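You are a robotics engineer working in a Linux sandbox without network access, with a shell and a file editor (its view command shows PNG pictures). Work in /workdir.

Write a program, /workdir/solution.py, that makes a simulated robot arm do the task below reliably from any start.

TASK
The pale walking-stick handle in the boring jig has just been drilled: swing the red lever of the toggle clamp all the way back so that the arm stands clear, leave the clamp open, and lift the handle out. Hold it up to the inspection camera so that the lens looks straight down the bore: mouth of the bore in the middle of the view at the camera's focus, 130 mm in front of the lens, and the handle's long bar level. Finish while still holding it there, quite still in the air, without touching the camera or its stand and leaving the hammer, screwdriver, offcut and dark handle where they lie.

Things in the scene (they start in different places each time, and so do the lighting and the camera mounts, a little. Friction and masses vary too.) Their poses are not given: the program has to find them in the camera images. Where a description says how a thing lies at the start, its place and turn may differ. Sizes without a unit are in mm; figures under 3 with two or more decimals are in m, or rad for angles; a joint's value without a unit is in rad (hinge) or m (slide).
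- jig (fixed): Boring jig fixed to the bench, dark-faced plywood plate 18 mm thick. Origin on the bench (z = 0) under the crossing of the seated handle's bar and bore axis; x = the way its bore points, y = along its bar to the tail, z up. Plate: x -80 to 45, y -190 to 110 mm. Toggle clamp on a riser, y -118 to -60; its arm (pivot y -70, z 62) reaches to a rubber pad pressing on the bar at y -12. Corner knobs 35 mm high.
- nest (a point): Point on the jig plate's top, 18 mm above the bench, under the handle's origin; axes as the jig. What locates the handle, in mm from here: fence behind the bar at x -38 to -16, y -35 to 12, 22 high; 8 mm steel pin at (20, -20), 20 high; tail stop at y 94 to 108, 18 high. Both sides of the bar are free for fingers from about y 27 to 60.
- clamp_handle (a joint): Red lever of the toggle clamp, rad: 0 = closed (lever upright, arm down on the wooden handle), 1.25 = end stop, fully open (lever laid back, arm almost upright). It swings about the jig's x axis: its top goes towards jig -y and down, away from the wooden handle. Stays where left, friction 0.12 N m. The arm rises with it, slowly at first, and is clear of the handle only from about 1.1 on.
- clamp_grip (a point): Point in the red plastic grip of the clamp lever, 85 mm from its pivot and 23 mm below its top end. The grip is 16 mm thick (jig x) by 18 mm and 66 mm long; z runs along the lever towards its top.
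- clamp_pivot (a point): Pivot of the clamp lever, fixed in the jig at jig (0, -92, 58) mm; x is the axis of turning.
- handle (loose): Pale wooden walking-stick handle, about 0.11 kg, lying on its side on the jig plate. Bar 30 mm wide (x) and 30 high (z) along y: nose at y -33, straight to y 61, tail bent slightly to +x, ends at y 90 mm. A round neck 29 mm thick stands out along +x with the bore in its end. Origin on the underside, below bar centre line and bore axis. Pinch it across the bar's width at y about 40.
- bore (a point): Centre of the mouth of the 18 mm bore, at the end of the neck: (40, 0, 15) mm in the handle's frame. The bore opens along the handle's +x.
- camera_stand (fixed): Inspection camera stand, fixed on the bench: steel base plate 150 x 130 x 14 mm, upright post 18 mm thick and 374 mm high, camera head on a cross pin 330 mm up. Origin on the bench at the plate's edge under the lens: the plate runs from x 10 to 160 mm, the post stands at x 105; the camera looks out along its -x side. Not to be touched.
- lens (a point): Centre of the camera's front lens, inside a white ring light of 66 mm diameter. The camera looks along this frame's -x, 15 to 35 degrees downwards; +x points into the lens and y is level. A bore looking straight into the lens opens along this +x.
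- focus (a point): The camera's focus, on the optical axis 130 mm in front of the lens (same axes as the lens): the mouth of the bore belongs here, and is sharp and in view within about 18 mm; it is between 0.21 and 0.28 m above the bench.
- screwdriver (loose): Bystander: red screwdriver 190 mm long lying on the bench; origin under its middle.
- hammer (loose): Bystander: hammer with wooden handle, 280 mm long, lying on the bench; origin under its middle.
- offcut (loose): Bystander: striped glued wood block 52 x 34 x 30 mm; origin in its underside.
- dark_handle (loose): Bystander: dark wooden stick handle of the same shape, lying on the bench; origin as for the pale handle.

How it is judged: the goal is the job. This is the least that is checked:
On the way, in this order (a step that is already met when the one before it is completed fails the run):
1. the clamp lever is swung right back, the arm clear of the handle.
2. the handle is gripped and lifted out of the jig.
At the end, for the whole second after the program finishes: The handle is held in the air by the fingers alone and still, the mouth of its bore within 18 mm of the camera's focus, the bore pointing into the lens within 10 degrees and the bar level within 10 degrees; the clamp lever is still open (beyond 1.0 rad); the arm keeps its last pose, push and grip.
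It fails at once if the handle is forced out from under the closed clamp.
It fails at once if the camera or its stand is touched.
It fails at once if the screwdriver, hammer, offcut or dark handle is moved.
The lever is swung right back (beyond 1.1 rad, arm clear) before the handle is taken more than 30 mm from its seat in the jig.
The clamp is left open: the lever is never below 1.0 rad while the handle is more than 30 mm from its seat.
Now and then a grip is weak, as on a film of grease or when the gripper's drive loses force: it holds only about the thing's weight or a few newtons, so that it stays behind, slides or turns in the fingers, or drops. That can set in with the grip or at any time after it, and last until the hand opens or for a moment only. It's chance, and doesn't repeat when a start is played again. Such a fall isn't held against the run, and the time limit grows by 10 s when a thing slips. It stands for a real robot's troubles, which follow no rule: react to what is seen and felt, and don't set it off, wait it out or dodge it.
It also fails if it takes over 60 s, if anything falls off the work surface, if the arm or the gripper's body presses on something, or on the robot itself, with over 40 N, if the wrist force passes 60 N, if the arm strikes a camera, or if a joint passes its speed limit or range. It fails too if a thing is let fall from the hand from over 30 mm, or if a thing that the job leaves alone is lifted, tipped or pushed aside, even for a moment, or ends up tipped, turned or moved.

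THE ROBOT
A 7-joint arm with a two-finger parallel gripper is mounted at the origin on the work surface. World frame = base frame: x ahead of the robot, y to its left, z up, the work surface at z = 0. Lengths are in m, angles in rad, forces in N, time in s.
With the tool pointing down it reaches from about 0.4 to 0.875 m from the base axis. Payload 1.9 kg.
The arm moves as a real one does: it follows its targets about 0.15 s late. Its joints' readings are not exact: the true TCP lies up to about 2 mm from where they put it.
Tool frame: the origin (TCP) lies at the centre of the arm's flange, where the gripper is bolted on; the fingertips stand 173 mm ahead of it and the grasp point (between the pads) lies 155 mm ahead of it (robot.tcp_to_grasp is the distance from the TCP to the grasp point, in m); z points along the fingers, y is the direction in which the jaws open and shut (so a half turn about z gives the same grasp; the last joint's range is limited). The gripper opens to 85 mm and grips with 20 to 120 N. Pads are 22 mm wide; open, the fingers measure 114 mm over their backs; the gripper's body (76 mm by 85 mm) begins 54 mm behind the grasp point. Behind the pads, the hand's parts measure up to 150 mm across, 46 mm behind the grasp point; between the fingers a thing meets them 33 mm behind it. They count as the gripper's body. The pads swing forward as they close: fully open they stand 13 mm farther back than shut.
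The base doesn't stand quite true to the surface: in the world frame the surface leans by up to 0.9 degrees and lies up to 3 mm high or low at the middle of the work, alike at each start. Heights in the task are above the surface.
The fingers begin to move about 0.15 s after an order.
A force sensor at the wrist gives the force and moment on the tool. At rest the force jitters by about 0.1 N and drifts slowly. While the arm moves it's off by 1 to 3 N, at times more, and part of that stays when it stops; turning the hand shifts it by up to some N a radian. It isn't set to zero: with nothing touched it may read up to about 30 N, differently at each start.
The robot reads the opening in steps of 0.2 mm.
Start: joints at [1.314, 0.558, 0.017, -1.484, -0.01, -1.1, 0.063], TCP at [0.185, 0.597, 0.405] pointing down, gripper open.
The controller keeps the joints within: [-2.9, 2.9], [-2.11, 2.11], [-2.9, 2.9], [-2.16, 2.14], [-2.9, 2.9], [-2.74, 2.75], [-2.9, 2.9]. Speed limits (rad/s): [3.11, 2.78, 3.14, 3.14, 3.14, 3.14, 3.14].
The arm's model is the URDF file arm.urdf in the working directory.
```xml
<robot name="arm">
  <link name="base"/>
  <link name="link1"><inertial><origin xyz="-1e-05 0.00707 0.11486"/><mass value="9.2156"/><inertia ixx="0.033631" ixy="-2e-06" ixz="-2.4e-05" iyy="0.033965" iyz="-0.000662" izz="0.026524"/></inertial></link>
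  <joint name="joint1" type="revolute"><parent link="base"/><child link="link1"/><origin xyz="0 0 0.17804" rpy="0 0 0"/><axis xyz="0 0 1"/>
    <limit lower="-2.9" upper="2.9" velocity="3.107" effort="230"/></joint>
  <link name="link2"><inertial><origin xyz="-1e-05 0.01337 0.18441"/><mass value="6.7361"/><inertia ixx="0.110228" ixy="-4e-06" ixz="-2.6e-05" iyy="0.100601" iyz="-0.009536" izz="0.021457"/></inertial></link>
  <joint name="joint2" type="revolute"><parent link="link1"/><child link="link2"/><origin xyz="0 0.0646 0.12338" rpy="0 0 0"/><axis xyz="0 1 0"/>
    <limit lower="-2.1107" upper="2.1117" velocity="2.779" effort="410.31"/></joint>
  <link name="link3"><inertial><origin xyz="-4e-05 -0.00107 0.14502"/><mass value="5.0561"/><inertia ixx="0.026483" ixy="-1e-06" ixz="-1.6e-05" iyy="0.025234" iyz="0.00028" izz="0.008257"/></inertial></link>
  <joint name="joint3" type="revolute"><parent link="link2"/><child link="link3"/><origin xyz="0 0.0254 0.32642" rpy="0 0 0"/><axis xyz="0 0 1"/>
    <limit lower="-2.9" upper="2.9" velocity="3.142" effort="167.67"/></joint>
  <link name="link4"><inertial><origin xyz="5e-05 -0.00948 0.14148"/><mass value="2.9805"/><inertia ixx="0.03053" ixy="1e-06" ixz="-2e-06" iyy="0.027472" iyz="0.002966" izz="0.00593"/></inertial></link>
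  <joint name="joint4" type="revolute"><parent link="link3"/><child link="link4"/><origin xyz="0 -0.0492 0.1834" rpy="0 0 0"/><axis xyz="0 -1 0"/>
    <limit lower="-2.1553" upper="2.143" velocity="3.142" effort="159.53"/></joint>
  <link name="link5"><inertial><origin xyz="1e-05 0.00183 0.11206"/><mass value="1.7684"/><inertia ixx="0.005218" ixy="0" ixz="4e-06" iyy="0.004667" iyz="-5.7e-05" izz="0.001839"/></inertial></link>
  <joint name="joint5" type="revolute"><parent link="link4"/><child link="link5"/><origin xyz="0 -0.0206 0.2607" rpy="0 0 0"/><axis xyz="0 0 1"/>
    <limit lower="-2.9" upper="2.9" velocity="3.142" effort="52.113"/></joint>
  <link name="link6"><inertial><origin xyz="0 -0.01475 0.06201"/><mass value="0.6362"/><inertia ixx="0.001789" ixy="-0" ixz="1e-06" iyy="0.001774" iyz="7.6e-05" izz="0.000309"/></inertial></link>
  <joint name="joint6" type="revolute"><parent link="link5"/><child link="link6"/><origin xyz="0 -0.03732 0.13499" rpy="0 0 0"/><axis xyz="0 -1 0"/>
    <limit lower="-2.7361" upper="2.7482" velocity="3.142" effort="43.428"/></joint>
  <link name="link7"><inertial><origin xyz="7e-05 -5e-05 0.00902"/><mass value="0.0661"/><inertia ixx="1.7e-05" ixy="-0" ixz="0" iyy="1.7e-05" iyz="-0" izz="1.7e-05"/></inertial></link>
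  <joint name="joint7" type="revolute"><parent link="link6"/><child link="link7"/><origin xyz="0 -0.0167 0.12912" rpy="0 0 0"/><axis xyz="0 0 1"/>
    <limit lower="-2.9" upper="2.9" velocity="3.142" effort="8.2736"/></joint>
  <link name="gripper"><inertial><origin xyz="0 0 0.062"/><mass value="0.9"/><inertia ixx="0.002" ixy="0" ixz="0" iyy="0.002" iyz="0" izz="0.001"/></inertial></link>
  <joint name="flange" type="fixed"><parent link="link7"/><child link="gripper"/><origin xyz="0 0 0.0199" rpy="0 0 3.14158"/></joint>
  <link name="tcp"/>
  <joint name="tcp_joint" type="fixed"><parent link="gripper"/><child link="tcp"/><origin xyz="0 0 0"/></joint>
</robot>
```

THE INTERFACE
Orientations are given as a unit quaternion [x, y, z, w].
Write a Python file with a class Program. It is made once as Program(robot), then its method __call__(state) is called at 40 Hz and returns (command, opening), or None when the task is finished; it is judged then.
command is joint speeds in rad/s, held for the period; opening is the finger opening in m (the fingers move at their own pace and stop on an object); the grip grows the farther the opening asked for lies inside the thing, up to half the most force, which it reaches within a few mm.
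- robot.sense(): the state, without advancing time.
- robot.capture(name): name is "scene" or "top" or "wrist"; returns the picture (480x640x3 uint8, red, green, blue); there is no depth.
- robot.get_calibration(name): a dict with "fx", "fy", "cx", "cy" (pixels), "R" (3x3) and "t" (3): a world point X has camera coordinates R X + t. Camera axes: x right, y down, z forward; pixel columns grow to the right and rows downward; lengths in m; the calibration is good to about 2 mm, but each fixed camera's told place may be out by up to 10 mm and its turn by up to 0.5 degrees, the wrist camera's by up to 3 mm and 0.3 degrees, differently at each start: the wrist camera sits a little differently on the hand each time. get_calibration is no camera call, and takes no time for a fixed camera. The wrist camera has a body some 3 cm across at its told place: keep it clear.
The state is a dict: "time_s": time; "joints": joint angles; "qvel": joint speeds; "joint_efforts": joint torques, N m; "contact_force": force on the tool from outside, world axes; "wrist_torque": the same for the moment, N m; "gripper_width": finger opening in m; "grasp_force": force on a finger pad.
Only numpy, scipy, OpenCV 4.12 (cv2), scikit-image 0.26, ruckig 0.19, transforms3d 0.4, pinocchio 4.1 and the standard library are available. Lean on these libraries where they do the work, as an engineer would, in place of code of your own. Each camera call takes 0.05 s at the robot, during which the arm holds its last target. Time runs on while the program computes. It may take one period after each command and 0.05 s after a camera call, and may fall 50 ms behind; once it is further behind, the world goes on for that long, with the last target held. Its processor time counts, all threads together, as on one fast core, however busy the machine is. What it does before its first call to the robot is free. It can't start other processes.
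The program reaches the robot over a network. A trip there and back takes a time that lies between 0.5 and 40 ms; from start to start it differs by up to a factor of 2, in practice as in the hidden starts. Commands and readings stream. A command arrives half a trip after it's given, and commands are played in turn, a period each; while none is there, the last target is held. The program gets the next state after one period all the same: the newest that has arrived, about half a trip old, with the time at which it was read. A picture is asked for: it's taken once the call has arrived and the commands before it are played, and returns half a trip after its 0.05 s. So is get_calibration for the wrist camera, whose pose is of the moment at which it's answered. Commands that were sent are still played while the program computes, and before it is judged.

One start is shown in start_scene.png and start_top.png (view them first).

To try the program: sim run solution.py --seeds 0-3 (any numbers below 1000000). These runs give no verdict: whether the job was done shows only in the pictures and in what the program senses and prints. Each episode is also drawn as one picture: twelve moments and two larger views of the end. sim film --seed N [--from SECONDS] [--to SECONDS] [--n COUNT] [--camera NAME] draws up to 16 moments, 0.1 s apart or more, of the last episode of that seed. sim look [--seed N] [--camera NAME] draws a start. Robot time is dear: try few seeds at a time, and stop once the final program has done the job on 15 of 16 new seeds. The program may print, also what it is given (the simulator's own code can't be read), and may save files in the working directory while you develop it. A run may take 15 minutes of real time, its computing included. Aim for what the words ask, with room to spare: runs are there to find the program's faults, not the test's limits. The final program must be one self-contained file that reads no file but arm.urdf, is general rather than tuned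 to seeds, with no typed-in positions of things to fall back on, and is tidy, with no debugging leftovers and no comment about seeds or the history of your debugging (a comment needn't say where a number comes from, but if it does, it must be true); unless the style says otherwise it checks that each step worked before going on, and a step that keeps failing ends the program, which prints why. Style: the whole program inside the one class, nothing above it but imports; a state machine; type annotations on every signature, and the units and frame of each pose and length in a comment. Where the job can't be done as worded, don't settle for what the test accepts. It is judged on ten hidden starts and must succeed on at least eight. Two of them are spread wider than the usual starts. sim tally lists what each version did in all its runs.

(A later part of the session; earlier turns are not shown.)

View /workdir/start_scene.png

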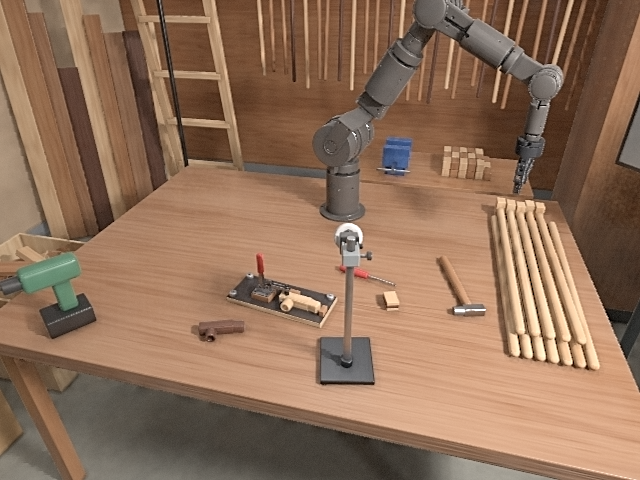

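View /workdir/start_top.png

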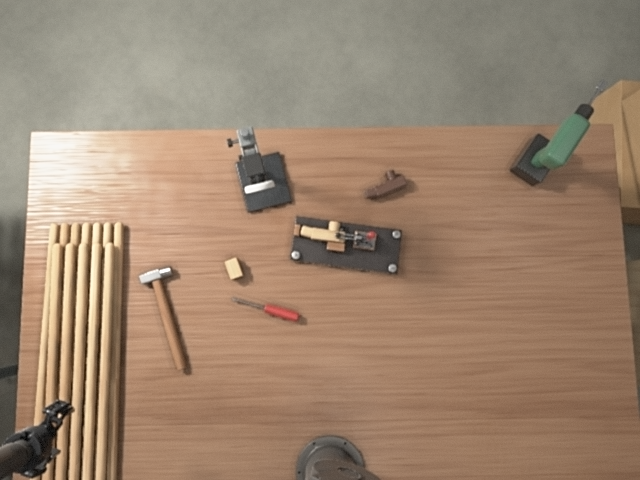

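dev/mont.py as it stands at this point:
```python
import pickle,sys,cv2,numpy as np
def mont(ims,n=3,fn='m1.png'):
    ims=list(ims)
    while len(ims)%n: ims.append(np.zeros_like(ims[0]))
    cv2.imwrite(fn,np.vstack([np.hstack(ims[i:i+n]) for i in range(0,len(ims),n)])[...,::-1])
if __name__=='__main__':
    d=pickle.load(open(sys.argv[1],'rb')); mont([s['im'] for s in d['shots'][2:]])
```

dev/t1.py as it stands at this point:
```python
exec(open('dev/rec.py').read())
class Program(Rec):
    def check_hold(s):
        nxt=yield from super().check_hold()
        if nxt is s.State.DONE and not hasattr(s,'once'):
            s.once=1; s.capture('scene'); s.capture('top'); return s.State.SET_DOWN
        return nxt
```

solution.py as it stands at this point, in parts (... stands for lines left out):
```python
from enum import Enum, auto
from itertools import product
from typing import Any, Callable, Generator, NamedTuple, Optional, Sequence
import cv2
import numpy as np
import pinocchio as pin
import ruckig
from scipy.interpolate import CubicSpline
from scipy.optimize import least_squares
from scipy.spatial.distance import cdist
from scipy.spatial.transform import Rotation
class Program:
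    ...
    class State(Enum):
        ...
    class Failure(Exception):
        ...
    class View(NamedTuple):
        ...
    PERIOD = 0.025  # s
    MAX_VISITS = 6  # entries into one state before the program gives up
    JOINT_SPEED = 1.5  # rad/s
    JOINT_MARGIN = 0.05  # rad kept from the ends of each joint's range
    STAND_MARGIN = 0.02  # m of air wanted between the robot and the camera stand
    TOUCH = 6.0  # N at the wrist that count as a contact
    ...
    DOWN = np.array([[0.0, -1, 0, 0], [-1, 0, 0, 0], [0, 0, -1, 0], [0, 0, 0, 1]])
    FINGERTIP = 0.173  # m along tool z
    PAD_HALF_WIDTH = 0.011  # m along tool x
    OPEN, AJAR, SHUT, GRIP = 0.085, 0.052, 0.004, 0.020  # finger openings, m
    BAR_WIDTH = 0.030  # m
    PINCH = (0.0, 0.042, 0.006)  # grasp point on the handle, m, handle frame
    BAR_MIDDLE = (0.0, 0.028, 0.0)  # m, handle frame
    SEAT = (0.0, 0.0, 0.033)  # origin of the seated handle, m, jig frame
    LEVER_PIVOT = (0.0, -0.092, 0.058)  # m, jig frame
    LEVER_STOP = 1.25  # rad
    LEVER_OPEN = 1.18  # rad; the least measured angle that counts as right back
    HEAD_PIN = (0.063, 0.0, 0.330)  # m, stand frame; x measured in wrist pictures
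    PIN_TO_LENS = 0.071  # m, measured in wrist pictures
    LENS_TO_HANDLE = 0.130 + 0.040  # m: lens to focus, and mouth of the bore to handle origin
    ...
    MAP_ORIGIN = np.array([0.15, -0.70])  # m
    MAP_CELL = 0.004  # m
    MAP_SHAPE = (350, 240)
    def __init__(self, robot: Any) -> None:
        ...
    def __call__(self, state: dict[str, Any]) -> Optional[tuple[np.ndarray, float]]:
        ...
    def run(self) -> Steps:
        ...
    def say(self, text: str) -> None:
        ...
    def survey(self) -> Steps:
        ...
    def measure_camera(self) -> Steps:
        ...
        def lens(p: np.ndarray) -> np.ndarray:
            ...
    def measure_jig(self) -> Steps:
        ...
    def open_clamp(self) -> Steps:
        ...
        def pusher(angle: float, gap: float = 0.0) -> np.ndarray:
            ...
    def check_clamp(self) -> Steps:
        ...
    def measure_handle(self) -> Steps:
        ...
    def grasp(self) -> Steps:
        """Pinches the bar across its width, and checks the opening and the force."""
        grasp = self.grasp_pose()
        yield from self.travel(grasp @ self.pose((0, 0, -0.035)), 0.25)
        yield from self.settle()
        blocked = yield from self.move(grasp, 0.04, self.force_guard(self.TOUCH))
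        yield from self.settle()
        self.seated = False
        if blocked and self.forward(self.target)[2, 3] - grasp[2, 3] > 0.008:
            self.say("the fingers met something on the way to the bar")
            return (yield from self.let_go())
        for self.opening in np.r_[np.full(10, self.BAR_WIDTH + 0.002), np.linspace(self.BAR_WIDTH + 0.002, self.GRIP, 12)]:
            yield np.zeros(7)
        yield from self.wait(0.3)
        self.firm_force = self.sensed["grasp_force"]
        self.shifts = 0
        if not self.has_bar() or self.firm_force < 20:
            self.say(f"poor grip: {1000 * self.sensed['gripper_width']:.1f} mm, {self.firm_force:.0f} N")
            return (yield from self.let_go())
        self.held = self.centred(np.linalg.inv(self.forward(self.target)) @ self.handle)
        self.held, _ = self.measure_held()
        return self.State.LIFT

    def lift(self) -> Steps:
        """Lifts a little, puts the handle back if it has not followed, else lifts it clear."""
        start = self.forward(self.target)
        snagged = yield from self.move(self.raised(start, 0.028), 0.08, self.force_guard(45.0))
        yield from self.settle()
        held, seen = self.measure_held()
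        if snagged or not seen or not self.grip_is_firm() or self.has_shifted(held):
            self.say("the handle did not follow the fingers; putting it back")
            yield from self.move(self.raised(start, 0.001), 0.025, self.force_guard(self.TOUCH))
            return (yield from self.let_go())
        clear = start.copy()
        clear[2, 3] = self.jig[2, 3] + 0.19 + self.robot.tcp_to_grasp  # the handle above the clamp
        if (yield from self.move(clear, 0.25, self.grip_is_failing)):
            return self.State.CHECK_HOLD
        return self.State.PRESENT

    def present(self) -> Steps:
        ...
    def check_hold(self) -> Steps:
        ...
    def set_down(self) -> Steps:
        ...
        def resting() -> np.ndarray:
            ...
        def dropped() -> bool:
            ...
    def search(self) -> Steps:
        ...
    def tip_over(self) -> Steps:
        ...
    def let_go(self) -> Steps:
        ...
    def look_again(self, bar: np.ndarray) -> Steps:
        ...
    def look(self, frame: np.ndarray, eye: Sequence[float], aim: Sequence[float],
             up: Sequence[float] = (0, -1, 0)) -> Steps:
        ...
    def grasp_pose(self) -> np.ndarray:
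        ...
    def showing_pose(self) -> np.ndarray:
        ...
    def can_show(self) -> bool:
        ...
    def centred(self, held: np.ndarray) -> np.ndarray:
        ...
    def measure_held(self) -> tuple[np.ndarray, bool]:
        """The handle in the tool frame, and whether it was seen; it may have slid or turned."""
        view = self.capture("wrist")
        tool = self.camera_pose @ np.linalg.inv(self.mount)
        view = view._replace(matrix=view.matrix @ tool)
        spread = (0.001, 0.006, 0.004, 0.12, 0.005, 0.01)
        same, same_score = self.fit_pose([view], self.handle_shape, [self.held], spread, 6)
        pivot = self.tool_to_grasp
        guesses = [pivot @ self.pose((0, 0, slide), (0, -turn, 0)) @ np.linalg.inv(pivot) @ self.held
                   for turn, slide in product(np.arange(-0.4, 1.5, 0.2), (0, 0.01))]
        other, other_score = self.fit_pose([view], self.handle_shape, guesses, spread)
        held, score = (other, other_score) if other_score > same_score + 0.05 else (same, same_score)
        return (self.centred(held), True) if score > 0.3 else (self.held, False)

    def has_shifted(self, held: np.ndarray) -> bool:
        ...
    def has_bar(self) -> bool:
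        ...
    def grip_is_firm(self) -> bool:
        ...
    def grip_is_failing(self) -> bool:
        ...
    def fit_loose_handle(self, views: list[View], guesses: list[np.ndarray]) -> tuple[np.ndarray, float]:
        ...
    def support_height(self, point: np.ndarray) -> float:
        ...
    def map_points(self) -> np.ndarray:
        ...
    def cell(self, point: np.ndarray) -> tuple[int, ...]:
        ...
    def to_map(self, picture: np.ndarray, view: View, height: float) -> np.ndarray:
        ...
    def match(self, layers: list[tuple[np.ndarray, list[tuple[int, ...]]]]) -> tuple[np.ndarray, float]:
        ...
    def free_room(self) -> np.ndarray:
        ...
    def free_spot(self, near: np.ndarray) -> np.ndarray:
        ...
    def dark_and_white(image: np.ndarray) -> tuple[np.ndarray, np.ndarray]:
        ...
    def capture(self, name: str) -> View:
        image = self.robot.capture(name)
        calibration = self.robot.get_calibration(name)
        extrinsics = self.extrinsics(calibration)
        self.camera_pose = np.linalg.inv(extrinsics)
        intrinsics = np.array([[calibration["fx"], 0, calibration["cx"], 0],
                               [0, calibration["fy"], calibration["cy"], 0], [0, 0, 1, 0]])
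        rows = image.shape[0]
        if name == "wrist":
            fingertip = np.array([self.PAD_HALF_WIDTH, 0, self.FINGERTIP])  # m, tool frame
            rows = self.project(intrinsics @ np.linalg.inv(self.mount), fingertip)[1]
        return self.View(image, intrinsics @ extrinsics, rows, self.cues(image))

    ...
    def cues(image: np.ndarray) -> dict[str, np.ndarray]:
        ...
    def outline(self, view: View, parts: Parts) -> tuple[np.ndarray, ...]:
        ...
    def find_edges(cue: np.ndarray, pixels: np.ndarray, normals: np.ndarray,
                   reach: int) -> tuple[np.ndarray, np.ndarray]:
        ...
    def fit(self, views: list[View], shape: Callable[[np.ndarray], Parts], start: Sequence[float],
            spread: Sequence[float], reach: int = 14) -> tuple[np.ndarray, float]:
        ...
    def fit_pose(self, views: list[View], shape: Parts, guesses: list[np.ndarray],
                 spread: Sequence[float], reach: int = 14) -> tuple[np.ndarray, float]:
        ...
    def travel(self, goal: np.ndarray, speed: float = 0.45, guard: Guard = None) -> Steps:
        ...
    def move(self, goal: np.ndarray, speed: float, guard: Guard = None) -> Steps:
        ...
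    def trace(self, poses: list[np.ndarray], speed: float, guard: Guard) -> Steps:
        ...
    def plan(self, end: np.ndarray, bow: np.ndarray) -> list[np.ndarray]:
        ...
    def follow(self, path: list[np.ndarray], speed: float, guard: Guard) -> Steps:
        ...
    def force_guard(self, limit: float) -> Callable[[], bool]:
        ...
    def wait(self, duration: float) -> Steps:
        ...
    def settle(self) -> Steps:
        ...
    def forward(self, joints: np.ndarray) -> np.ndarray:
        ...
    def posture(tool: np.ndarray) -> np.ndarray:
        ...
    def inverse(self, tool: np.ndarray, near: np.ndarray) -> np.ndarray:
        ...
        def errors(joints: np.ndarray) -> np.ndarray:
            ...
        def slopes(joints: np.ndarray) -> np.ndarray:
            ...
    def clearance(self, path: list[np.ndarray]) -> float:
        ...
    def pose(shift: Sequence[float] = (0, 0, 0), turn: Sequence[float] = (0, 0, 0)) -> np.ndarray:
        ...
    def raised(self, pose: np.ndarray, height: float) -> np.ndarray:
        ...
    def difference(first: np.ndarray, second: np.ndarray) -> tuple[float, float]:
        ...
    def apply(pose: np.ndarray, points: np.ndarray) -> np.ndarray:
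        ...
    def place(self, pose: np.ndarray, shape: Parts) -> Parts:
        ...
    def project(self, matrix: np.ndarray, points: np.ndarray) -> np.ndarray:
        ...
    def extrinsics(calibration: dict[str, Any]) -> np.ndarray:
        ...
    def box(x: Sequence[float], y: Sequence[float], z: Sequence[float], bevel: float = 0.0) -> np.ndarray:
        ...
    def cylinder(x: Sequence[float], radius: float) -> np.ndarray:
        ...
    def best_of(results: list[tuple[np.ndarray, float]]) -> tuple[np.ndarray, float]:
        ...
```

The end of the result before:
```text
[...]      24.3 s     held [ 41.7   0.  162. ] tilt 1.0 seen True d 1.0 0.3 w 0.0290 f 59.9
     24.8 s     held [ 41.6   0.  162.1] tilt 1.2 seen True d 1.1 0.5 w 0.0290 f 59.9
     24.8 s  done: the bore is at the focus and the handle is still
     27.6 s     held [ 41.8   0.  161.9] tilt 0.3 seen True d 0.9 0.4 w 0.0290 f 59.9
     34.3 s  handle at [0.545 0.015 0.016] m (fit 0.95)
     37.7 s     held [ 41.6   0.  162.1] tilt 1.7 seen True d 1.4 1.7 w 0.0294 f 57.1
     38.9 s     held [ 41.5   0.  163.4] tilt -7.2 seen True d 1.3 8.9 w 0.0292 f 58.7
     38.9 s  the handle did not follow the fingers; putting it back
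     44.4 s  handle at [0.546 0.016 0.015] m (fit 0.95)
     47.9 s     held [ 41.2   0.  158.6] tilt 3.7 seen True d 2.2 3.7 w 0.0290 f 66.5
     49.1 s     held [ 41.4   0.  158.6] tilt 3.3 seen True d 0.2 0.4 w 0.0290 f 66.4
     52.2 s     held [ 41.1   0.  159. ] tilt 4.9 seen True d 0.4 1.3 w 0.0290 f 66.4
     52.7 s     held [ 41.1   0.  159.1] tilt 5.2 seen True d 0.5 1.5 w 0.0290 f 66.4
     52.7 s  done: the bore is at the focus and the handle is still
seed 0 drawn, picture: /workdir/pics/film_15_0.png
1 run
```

```bash
cd /workdir; cat > dev/off.py <<'E'
import sys,glob,pickle,numpy as np,cv2
sys.path.insert(0,'dev');sys.path.insert(0,'.')
from mont import mont
from solution import Program
np.set_printoptions(precision=2,suppress=True,linewidth=170)
class R: tcp_to_grasp=.1547
P=Program(R())
def shots(d): return [pickle.load(open(f,'rb')) for f in sorted(glob.glob(d+'/[0-9]*.pkl'))]
def log(d):
    L=[]
    with open(d+'/log.pkl','rb') as f:
        while True:
            try: L.append(pickle.load(f))
            except EOFError: return L
def view(s,tool=False):
    M=s['matrix']@(s['camera_pose']@np.linalg.inv(s['mount']) if tool else np.eye(4))
    return P.View(s['im'],M,s['rows'],P.cues(s['im']))
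def draw(v,parts,z=1,roi=None):
    im=cv2.resize(v.image,None,fx=z,fy=z,interpolation=cv2.INTER_CUBIC)
    for u in P.outline(v,parts)[4]: cv2.circle(im,tuple(((u+.5)*z-.5).round().astype(int).tolist()),1,(0,255,255),-1)
    return im if roi is None else im[roi[1]*z:roi[3]*z,roi[0]*z:roi[2]*z]
E
python - <<'E'
exec(open('dev/off.py').read())
d=sorted(glob.glob('runs/*'))[-1];S=shots(d);L=log(d)
mont([draw(view(s,1),P.place(s['held'],P.handle_shape),2,(190,90,430,400)) for s in S if s['by']=='measure_held'],4)
J=np.linalg.inv(S[6]['jig']);f0=L[300]['contact_force']
for l in L[::3]:
    t=l['time_s']
    if 9<t<13.6 or 17.4<t<20: print(round(t,2),1e3*(J@P.forward(l['joints'])@[0,0,.173,1])[:3],J[:3,:3]@(l['contact_force']-f0),l['gripper_width'],round(l['grasp_force'],1))
F=np.array([np.linalg.norm(l['contact_force']-f0) for l in L]);print([(round(l['time_s'],1),round(f)) for l,f in zip(L,F) if f>15][::3])
E
```

View /workdir/m1.png

```text
9.06 [  1.68 -63.37 172.48] [-0.96 -0.45 -0.33] 0.004014 0.0
9.13 [  1.42 -63.91 165.85] [0.43 0.32 0.02] 0.004014 0.0
9.21 [  1.31 -64.44 159.64] [-0.47 -0.79 -1.58] 0.004014 0.0
9.28 [  1.11 -64.92 154.13] [ 0.2   0.46 -0.81] 0.004014 0.0
9.36 [  0.86 -64.95 150.4 ] [ 0.    1.16 -0.97] 0.004014 0.0
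9.43 [  1.   -64.34 149.  ] [-0.2   0.89 -0.65] 0.004014 0.0
9.51 [  1.34 -64.24 148.92] [-0.21  0.48 -0.94] 0.004014 0.0
9.58 [  1.4  -64.32 148.91] [ 0.22  1.44 -0.72] 0.004014 0.0
9.66 [  1.11 -66.9  148.91] [ 0.85  0.48 -0.08] 0.004014 0.0
9.73 [  0.44 -72.03 148.55] [ 0.16  0.64 -0.78] 0.004014 0.0
9.81 [ -0.45 -78.02 147.86] [1.17 2.34 0.97] 0.004014 1.0
9.88 [ -1.17 -84.19 147.18] [-0.07  2.05  1.41] 0.004014 1.1
9.96 [ -1.05 -90.29 147.04] [-2.55  2.43 -2.31] 0.004014 0.9
10.03 [ -0.55 -96.16 146.67] [-2.02  4.28 -2.31] 0.004014 0.9
10.11 [  -0.1  -101.72  146.04] [-0.72  2.56 -1.46] 0.004014 0.9
10.18 [   0.02 -106.99  145.07] [-0.98  3.55 -1.7 ] 0.004014 0.8
10.26 [  -0.13 -112.02  143.77] [-0.43  2.62 -2.03] 0.004014 0.8
10.33 [  -0.16 -116.92  142.07] [-0.25  2.65 -1.56] 0.004014 0.8
10.41 [  -0.11 -121.72  139.88] [-3.01  2.48  0.6 ] 0.004014 0.9
10.48 [   0.17 -126.42  137.48] [-1.22  2.27  0.57] 0.004014 0.9
10.56 [   0.53 -130.93  134.84] [-1.4   1.96  0.84] 0.004014 0.9
10.63 [   0.8  -135.23  131.91] [-0.43  0.76  1.19] 0.004014 0.9
10.71 [   1.01 -139.33  128.72] [-1.09  0.8   2.2 ] 0.004014 0.9
10.78 [   1.18 -143.22  125.29] [-2.38 -0.23  1.75] 0.004014 0.9
10.86 [   1.33 -146.87  121.62] [-1.71 -0.08  1.65] 0.004014 0.9
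10.93 [   1.46 -150.29  117.75] [-0.84 -0.1   1.12] 0.004014 0.9
11.01 [   1.55 -153.78  113.74] [-1.66  1.35  0.86] 0.004014 0.9
11.08 [   1.81 -156.78  109.67] [-1.62  0.58 -0.1 ] 0.004014 0.8
11.16 [   1.92 -158.99  106.33] [-2.48  0.99  0.05] 0.004014 0.7
11.23 [   1.99 -160.05  104.6 ] [-1.71  1.23  0.16] 0.004014 0.6
11.31 [   2.21 -160.31  104.32] [-1.19  0.88 -0.1 ] 0.004014 0.4
11.38 [   2.33 -160.33  104.32] [-1.29  0.88 -0.13] 0.004014 0.4
11.46 [   2.36 -160.34  104.32] [-1.18  1.07 -0.03] 0.004014 0.5
11.53 [   2.47 -160.36  104.32] [-1.39  0.95  0.1 ] 0.004014 0.5
11.61 [   2.71 -160.4   104.32] [-1.48  0.95  0.09] 0.004014 0.5
11.68 [   2.95 -160.67  104.12] [-0.8   1.37  0.42] 0.004014 0.5
11.76 [   2.99 -161.25  103.29] [-0.4   1.61  0.13] 0.004014 0.5
11.83 [   2.96 -161.81  102.24] [-0.52  1.24 -0.09] 0.004014 0.5
11.91 [   2.95 -162.32  101.26] [0.18 1.32 0.52] 0.004014 0.5
11.98 [   2.96 -162.77  100.41] [-0.06  1.24  0.29] 0.004014 0.5
12.06 [   2.98 -163.21   99.64] [-0.84  1.85 -0.29] 0.004014 0.5
12.13 [   3.21 -163.49   98.88] [-0.79  0.42  0.36] 0.004014 0.6
12.21 [   3.37 -163.78   98.11] [-1.03  0.37  0.74] 0.004014 0.6
12.28 [   3.47 -164.12   97.34] [-1.38  0.99  0.33] 0.004014 0.6
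12.36 [   3.26 -164.39   96.28] [0.59 0.74 0.48] 0.004014 0.6
12.43 [   2.95 -164.59   95.26] [1.26 1.06 5.52] 0.004014 3.0
12.51 [   2.98 -164.71   94.9 ] [ 0.9   3.25 13.96] 0.004014 7.4
12.58 [   2.99 -164.71   94.92] [ 0.95  3.07 13.7 ] 0.004014 7.1
12.66 [   2.99 -164.71   94.91] [ 1.07  3.17 14.  ] 0.004014 7.2
12.73 [   2.97 -164.7    94.93] [ 1.45  2.7  13.27] 0.004014 7.0
12.81 [   1.05 -164.4    96.2 ] [-0.06  0.62 -1.51] 0.004014 0.0
12.88 [  -3.14 -163.66  101.34] [-1.13  0.58 -1.27] 0.004014 0.0
12.96 [  -4.73 -163.06  111.96] [-0.23  0.44 -0.19] 0.004014 0.0
13.03 [  -2.52 -163.26  126.79] [ 0.77 -0.01  0.32] 0.004014 0.0
13.11 [  -1.35 -163.3   140.47] [-0.35  1.65 -0.55] 0.004014 0.0
13.18 [  -0.51 -163.59  151.67] [-0.4   1.11  0.44] 0.004014 0.0
13.26 [   0.51 -164.03  159.4 ] [-0.5   0.98 -0.09] 0.004014 0.0
13.33 [   0.95 -164.13  163.14] [-0.09  0.48 -0.22] 0.004014 0.0
13.41 [   0.92 -164.12  164.13] [-0.22  0.57 -0.62] 0.004014 0.0
13.48 [   0.72 -164.    164.63] [-1.05  0.73 -0.81] 0.006467 0.0
13.56 [   0.47 -163.66  166.29] [-0.87  0.14 -1.31] 0.017394 0.0
17.42 [ 1.34 42.31 57.94] [-0.28  0.47 -1.04] 0.051959 0.0
17.49 [ 1.74 42.37 57.4 ] [-0.04  0.58 -0.86] 0.051959 0.0
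17.57 [ 1.74 42.38 55.31] [-0.71  1.89 -1.76] 0.051959 0.0
17.64 [ 0.92 42.3  51.96] [ 0.07  1.61 -1.38] 0.051959 0.0
17.72 [ 0.68 42.28 48.53] [-1.57  0.81 -0.73] 0.051959 0.0
17.79 [ 0.64 41.88 45.36] [-0.11  0.41 -0.25] 0.051959 0.0
17.87 [ 0.56 42.05 42.34] [-0.13  1.55 -0.78] 0.051959 0.0
17.94 [ 0.6 42.3 39.4] [-0.35  1.26  0.03] 0.051959 0.0
18.02 [ 0.68 42.43 36.48] [-0.88  0.72 -0.87] 0.051959 0.0
18.09 [ 0.73 42.5  33.53] [-0.51  0.4  -0.13] 0.051959 0.0
18.17 [ 0.77 42.55 30.54] [-0.03  0.51 -1.17] 0.051959 0.0
18.24 [ 0.78 42.59 27.54] [-0.69 -0.54 -1.28] 0.051959 0.0
18.32 [ 0.69 42.62 24.73] [ 0.01  0.75 -0.63] 0.051959 0.0
18.39 [ 0.51 42.62 22.77] [-0.01  0.72 -0.2 ] 0.051959 0.0
18.47 [ 0.51 42.6  22.02] [ 0.07  0.75 -0.9 ] 0.051959 0.0
18.54 [ 0.67 42.02 22.07] [-0.21  0.41 -0.08] 0.051959 0.0
18.62 [ 0.73 41.82 22.09] [-0.12  0.56 -0.31] 0.051959 0.0
18.69 [ 0.75 41.82 22.1 ] [-0.08  0.54 -0.49] 0.051959 0.0
18.77 [ 0.76 41.83 22.09] [-0.1   0.55 -0.64] 0.046161 0.0
18.84 [ 0.76 41.83 22.1 ] [-0.13  0.55 -0.7 ] 0.035011 0.0
18.92 [ 0.77 41.83 22.1 ] [ 0.22  0.71 -0.17] 0.032112 0.2
18.99 [ 0.77 41.83 22.1 ] [ 0.33  0.54 -0.16] 0.032112 0.2
19.07 [ 0.87 41.82 22.24] [-0.18  0.44  5.63] 0.029436 33.2
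19.14 [ 0.89 41.81 22.28] [-2.64  1.42 19.81] 0.02899 58.6
19.22 [ 0.89 41.82 22.28] [-2.46  1.6  18.96] 0.02899 58.6
19.29 [ 0.89 41.82 22.28] [-2.49  1.38 18.97] 0.02899 58.6
19.37 [ 0.89 41.82 22.28] [-2.54  1.47 19.06] 0.02899 58.6
19.64 [ 0.89 41.81 22.28] [-2.56  1.65 19.14] 0.02899 58.6
19.72 [ 0.89 41.82 22.28] [-2.52  1.54 19.23] 0.02899 58.6
19.79 [ 0.89 41.82 22.28] [-2.56  1.6  19.11] 0.02899 58.6
19.87 [ 0.79 41.83 22.48] [ 0.25  0.17 -3.02] 0.02899 59.1
19.94 [-0.34 41.67 25.02] [ 5.56  0.24 -3.73] 0.02899 59.3
[(19.1, 19), (19.2, 19), (19.3, 19), (19.3, 19), (19.4, 19), (19.7, 19), (19.8, 19), (30.1, 24), (30.2, 37), (30.3, 37), (37.4, 33), (37.5, 35), (37.5, 35), (37.6, 35), (37.7, 35), (37.9, 35), (38.0, 35), (38.1, 28), (47.5, 38)]
```

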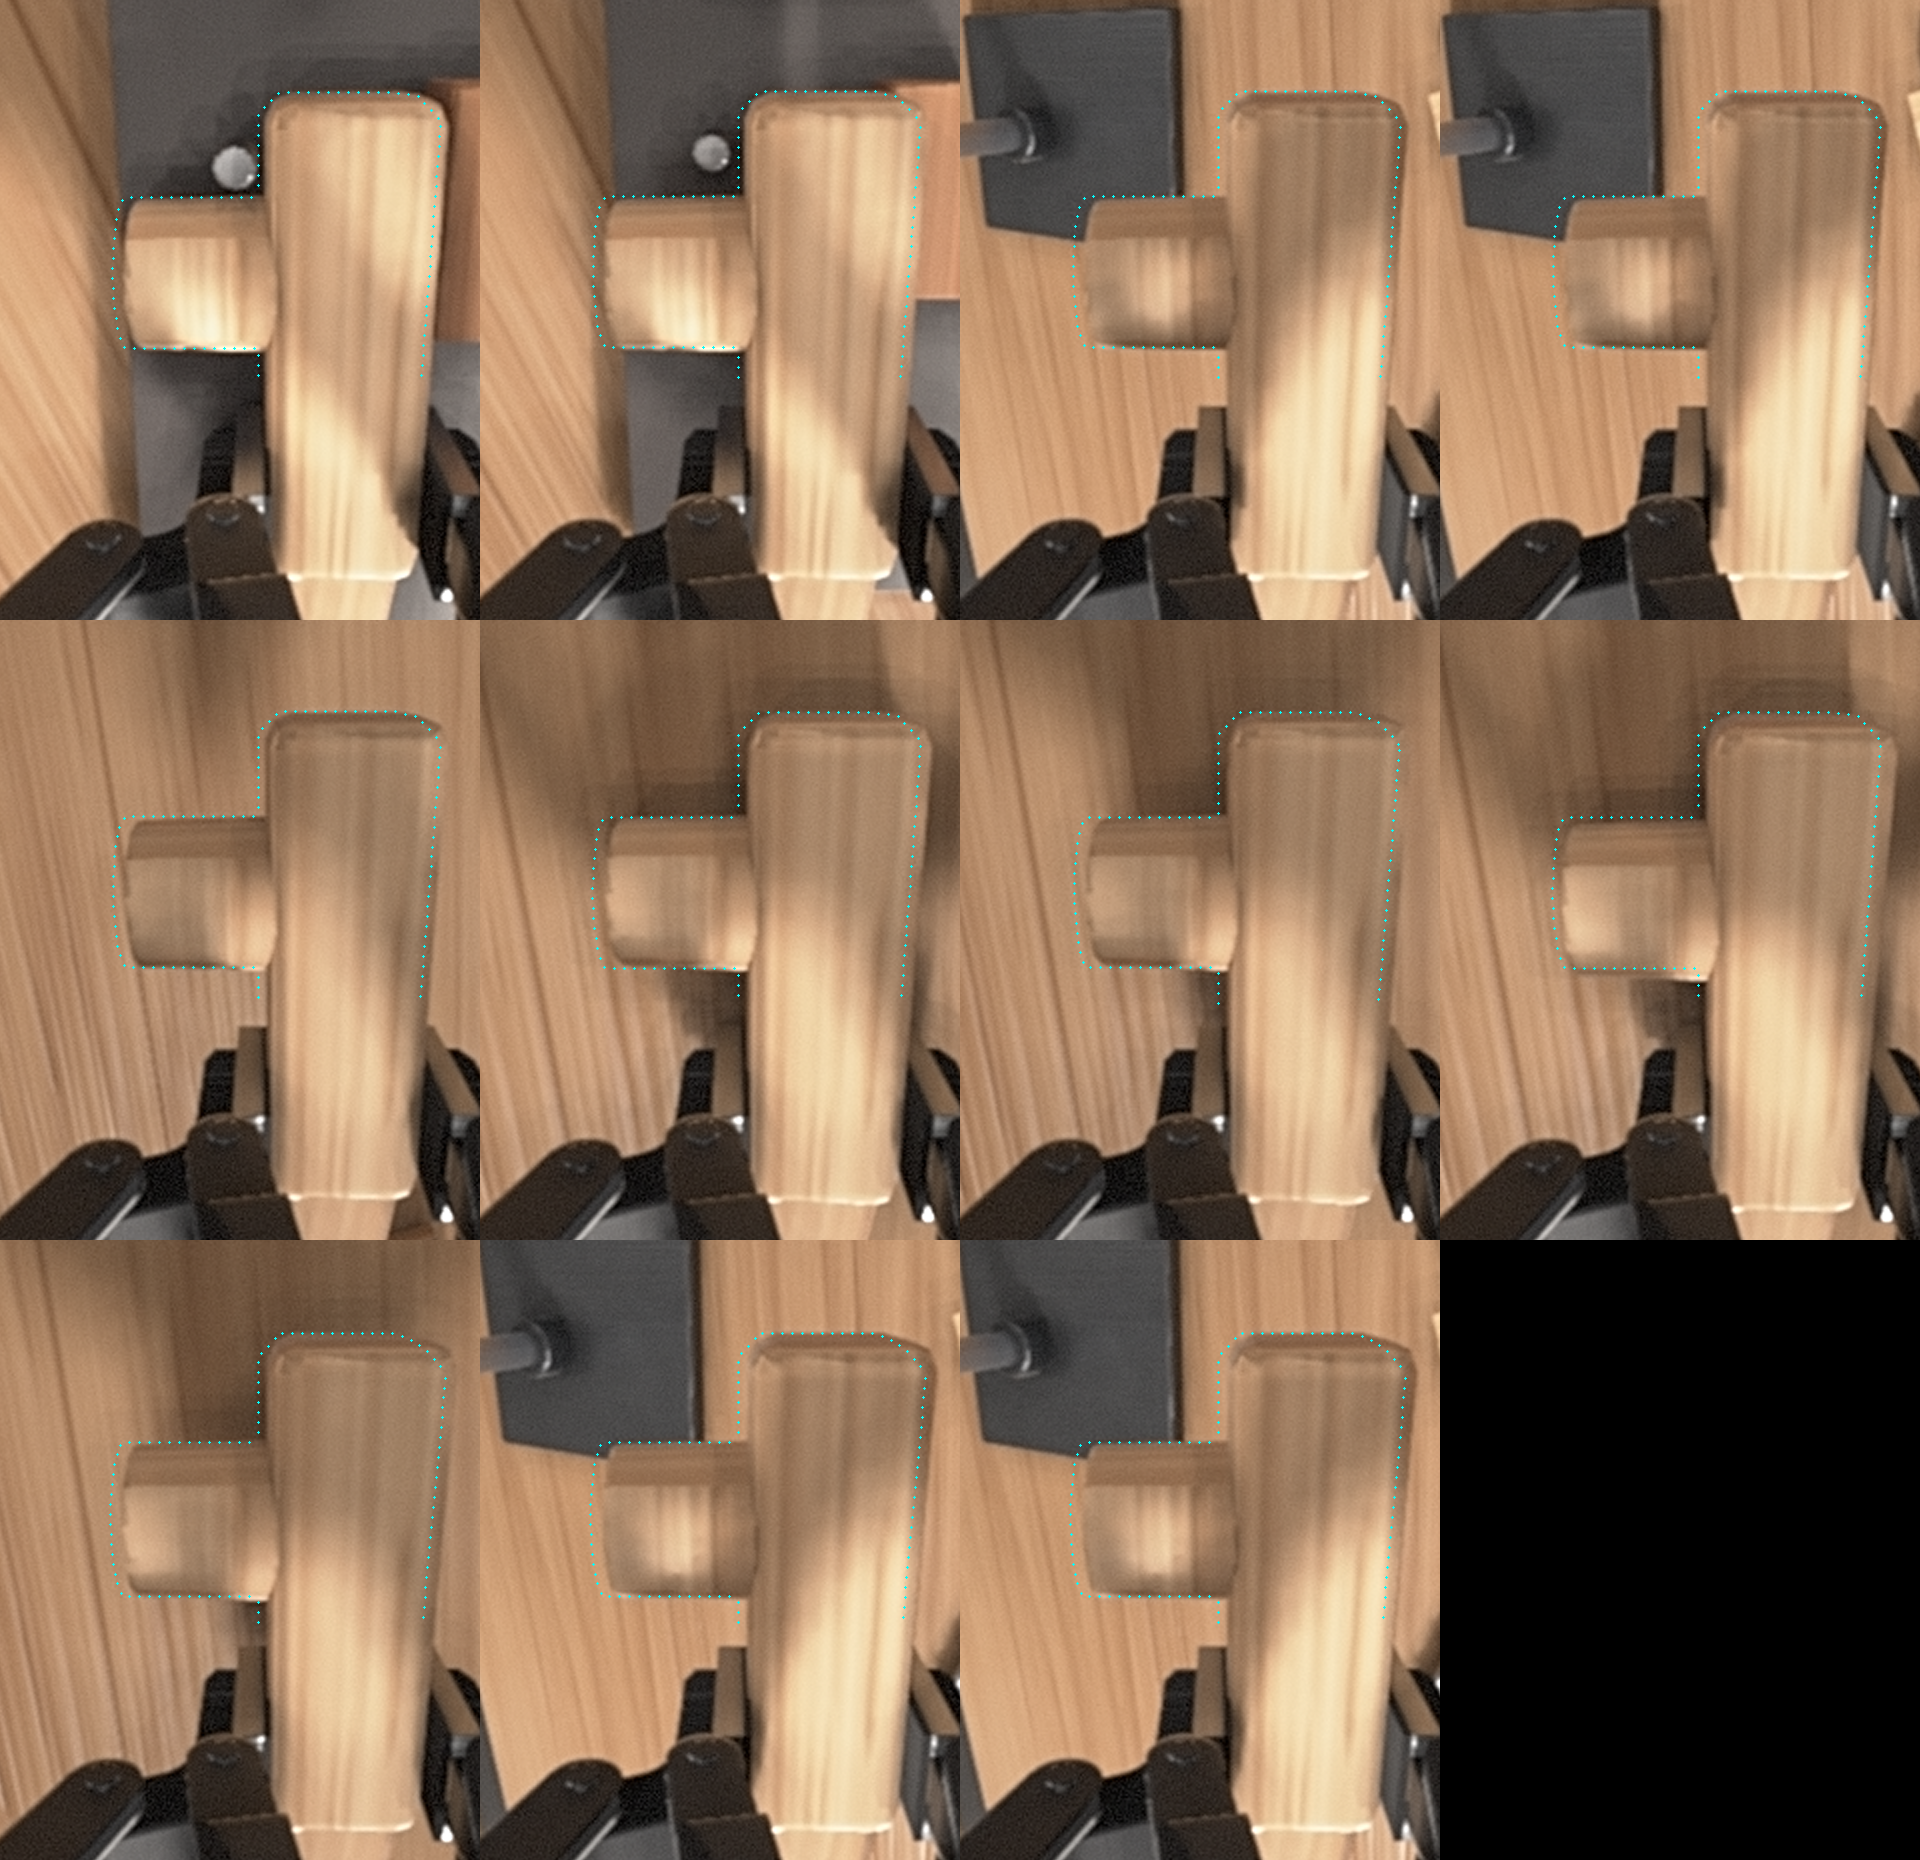

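```bash
cd /workdir; cat > dev/t2.py <<'E'
exec(open('dev/rec.py').read())
class Program(Rec):
    def measure_camera(s):
        s.lens=s.stand@s.pose((0,0,.3)); yield from s.wait(.05); return s.State.MEASURE_JIG
    def lift(s):
        yield from s.move(s.raised(s.forward(s.target),.17),.15); s.held=s.centred(np.linalg.inv(s.grasp_pose())@s.handle)
        spot=s.free_spot(s.handle[:2,3]); s.handle=s.pose((*spot,s.jig[2,3]+.015),(0,0,.2))@s.pose((0,-.03,0))
        g=s.grasp_pose()
        yield from s.travel(s.raised(g,.12)); yield from s.settle(); s.tag('air'); yield from s.move(s.raised(g,.006),.15); yield from s.settle()
        yield from s.move(s.raised(g,-.004),.007,s.force_guard(4)); yield from s.settle()
        g=s.forward(s.target); s.handle=g@s.held; s.tag('ref'); s.opening=.0315; yield from s.wait(.4)
        for lean,up in[(0,.003),(.07,.003),(.14,.003),(.26,.004),(.5,.006),(.8,.007),(.1,.012),(-.1,.004)]:
            T=s.raised(g,up)@s.tool_to_grasp@s.pose(turn=(0,lean,0))@np.linalg.inv(s.tool_to_grasp)
            yield from s.move(T,.2,s.force_guard(10)); yield from s.settle(); s.tag(f'{lean}')
        return s.State.DONE
    def tag(s,t):
        s.capture('wrist'); print(t, np.round(np.linalg.inv(s.forward(s.sensed['joints']))@s.handle,3)[[0,2]][:,[1,3]].ravel())
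E
sim run dev/t2.py --seeds 3,8; python - <<'E'
exec(open('dev/off.py').read())
D=sorted(glob.glob('runs/*'))
L=log(D[0]);f0=L[1050]['contact_force']
for l in L:
    if 29.9<l['time_s']<30.5: print(round(l['time_s'],3),1e3*P.forward(l['joints'])[2,3],1e3*P.forward(l['qc'])[2,3],l['contact_force']-f0)
mont([draw(view(s,1)._replace(rows=420),P.place(np.linalg.inv(P.forward(s['q']))@s['handle'],P.handle_shape),1,(170,60,450,440)) for d in D[1:] for s in shots(d) if s['by']=='tag'],5)
E
```

View /workdir/m1.png

```text
seed 3: ran (32.77 s, 1.29 s of it while the program computed)
  peaks (forces smoothed over 0.04 s; joint_speed as a share of its limit): {'wrist_N': 22.42, 'joint_speed': 0.47}
  printed:
    runs/19614_431.72
      4.3 s  jig at [ 0.541 -0.22   0.001] m (fit 0.81)
     11.3 s  lever at 1.23 rad (fit 1.00)
     12.7 s  handle at [ 0.542 -0.22   0.034] m (fit 0.98)
     16.0 s     held [ 42.5   0.  160.4] tilt 0.4 seen True d 0.5 0.4 w 0.0294 f 33.5
    air [-1.     0.041 -0.003  0.282]
    ref [-1.     0.041 -0.002  0.161]
    0 [-1.     0.042 -0.     0.164]
    0.07 [-0.998  0.041 -0.07   0.168]
    0.14 [-0.99  0.04 -0.14  0.17]
    0.26 [-0.966  0.037 -0.257  0.176]
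    0.5 [-0.879  0.03  -0.477  0.185]
    0.8 [-0.704  0.019 -0.71   0.186]
    0.1 [-0.995  0.04  -0.101  0.177]
    -0.1 [-0.995  0.043  0.098  0.162]
seed 8: stopped at 25.15 s: the arm or the gripper's body pressed on something with over 40 N (arm wrist1 on camera_head_c12) (25.15 s, 1.22 s of it while the program computed)
  peaks (forces smoothed over 0.04 s; joint_speed as a share of its limit): {'wrist_N': 26.31, 'joint_speed': 0.39}
  printed:
    runs/19614_408.98
      3.8 s  jig at [ 0.506 -0.029  0.001] m (fit 0.78)
     10.9 s  lever at 1.30 rad (fit 1.00)
     12.3 s  handle at [ 0.508 -0.029  0.035] m (fit 0.98)
     15.5 s     held [ 42.   -0.  161.3] tilt -0.5 seen True d 0.6 0.5 w 0.0292 f 58.2
    air [-1.     0.042 -0.     0.282]
    ref [-1.     0.042  0.     0.161]
    0 [-1.     0.041 -0.001  0.164]
    0.07 [-0.998  0.042 -0.069  0.168]
    0.14 [-0.99   0.04  -0.139  0.17 ]
seed 3 drawn, picture: /workdir/pics/film_17_3.png
seed 8 drawn, picture: /workdir/pics/film_17_8.png
2 run
29.917 181.55108316423892 178.34562602500046 [ 0.57  1.24 -0.08]
29.942 181.18813269987672 177.970733855638 [0.57 1.2  0.03]
29.967 180.8246085023615 177.5958418372096 [0.75 1.2  0.13]
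29.992 180.45790588469106 177.2209499710588 [ 0.53  1.34 -0.1 ]
30.017 180.09272040465888 176.84605825863576 [0.47 0.75 0.06]
30.042 179.7266000398939 176.47116670149833 [0.46 0.39 0.28]
30.067 179.35844257511425 176.09714396808627 [0.58 0.48 0.37]
30.092 179.01608562074597 175.74028939772012 [0.45 1.22 3.8 ]
30.117 178.7086730886413 177.09417546381036 [0.26 2.21 8.12]
30.142 178.46823020493187 178.448206637603 [-1.74  4.56 25.62]
30.167 178.41739422732923 178.448206637603 [-2.69  5.12 36.91]
30.192 178.414216757925 178.448206637603 [-2.9   5.5  37.08]
30.217 178.41170943944286 178.448206637603 [-3.02  5.59 38.5 ]
30.242 178.41054794584167 178.448206637603 [-3.    5.58 38.74]
30.267 178.41220218394525 178.448206637603 [-3.    5.69 38.67]
30.292 178.41180122157328 178.448206637603 [-3.05  5.78 38.48]
30.317 178.41163492352916 178.448206637603 [-3.1   5.64 38.53]
30.342 178.02490542256686 178.448206637603 [ 0.41  0.93 -0.13]
30.367 178.1260251833443 178.448206637603 [1.13 0.55 1.2 ]
30.392 178.18400948896513 178.448206637603 [1.06 1.19 1.98]
30.417 178.05812450869735 178.448206637603 [0.38 0.28 0.73]
30.442 178.18056855158935 178.448206637603 [1.35 0.61 2.19]
30.467 178.0982964884216 178.448206637603 [0.62 0.73 1.13]
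30.492 178.13429414833556 178.448206637603 [0.84 0.66 1.69]
```

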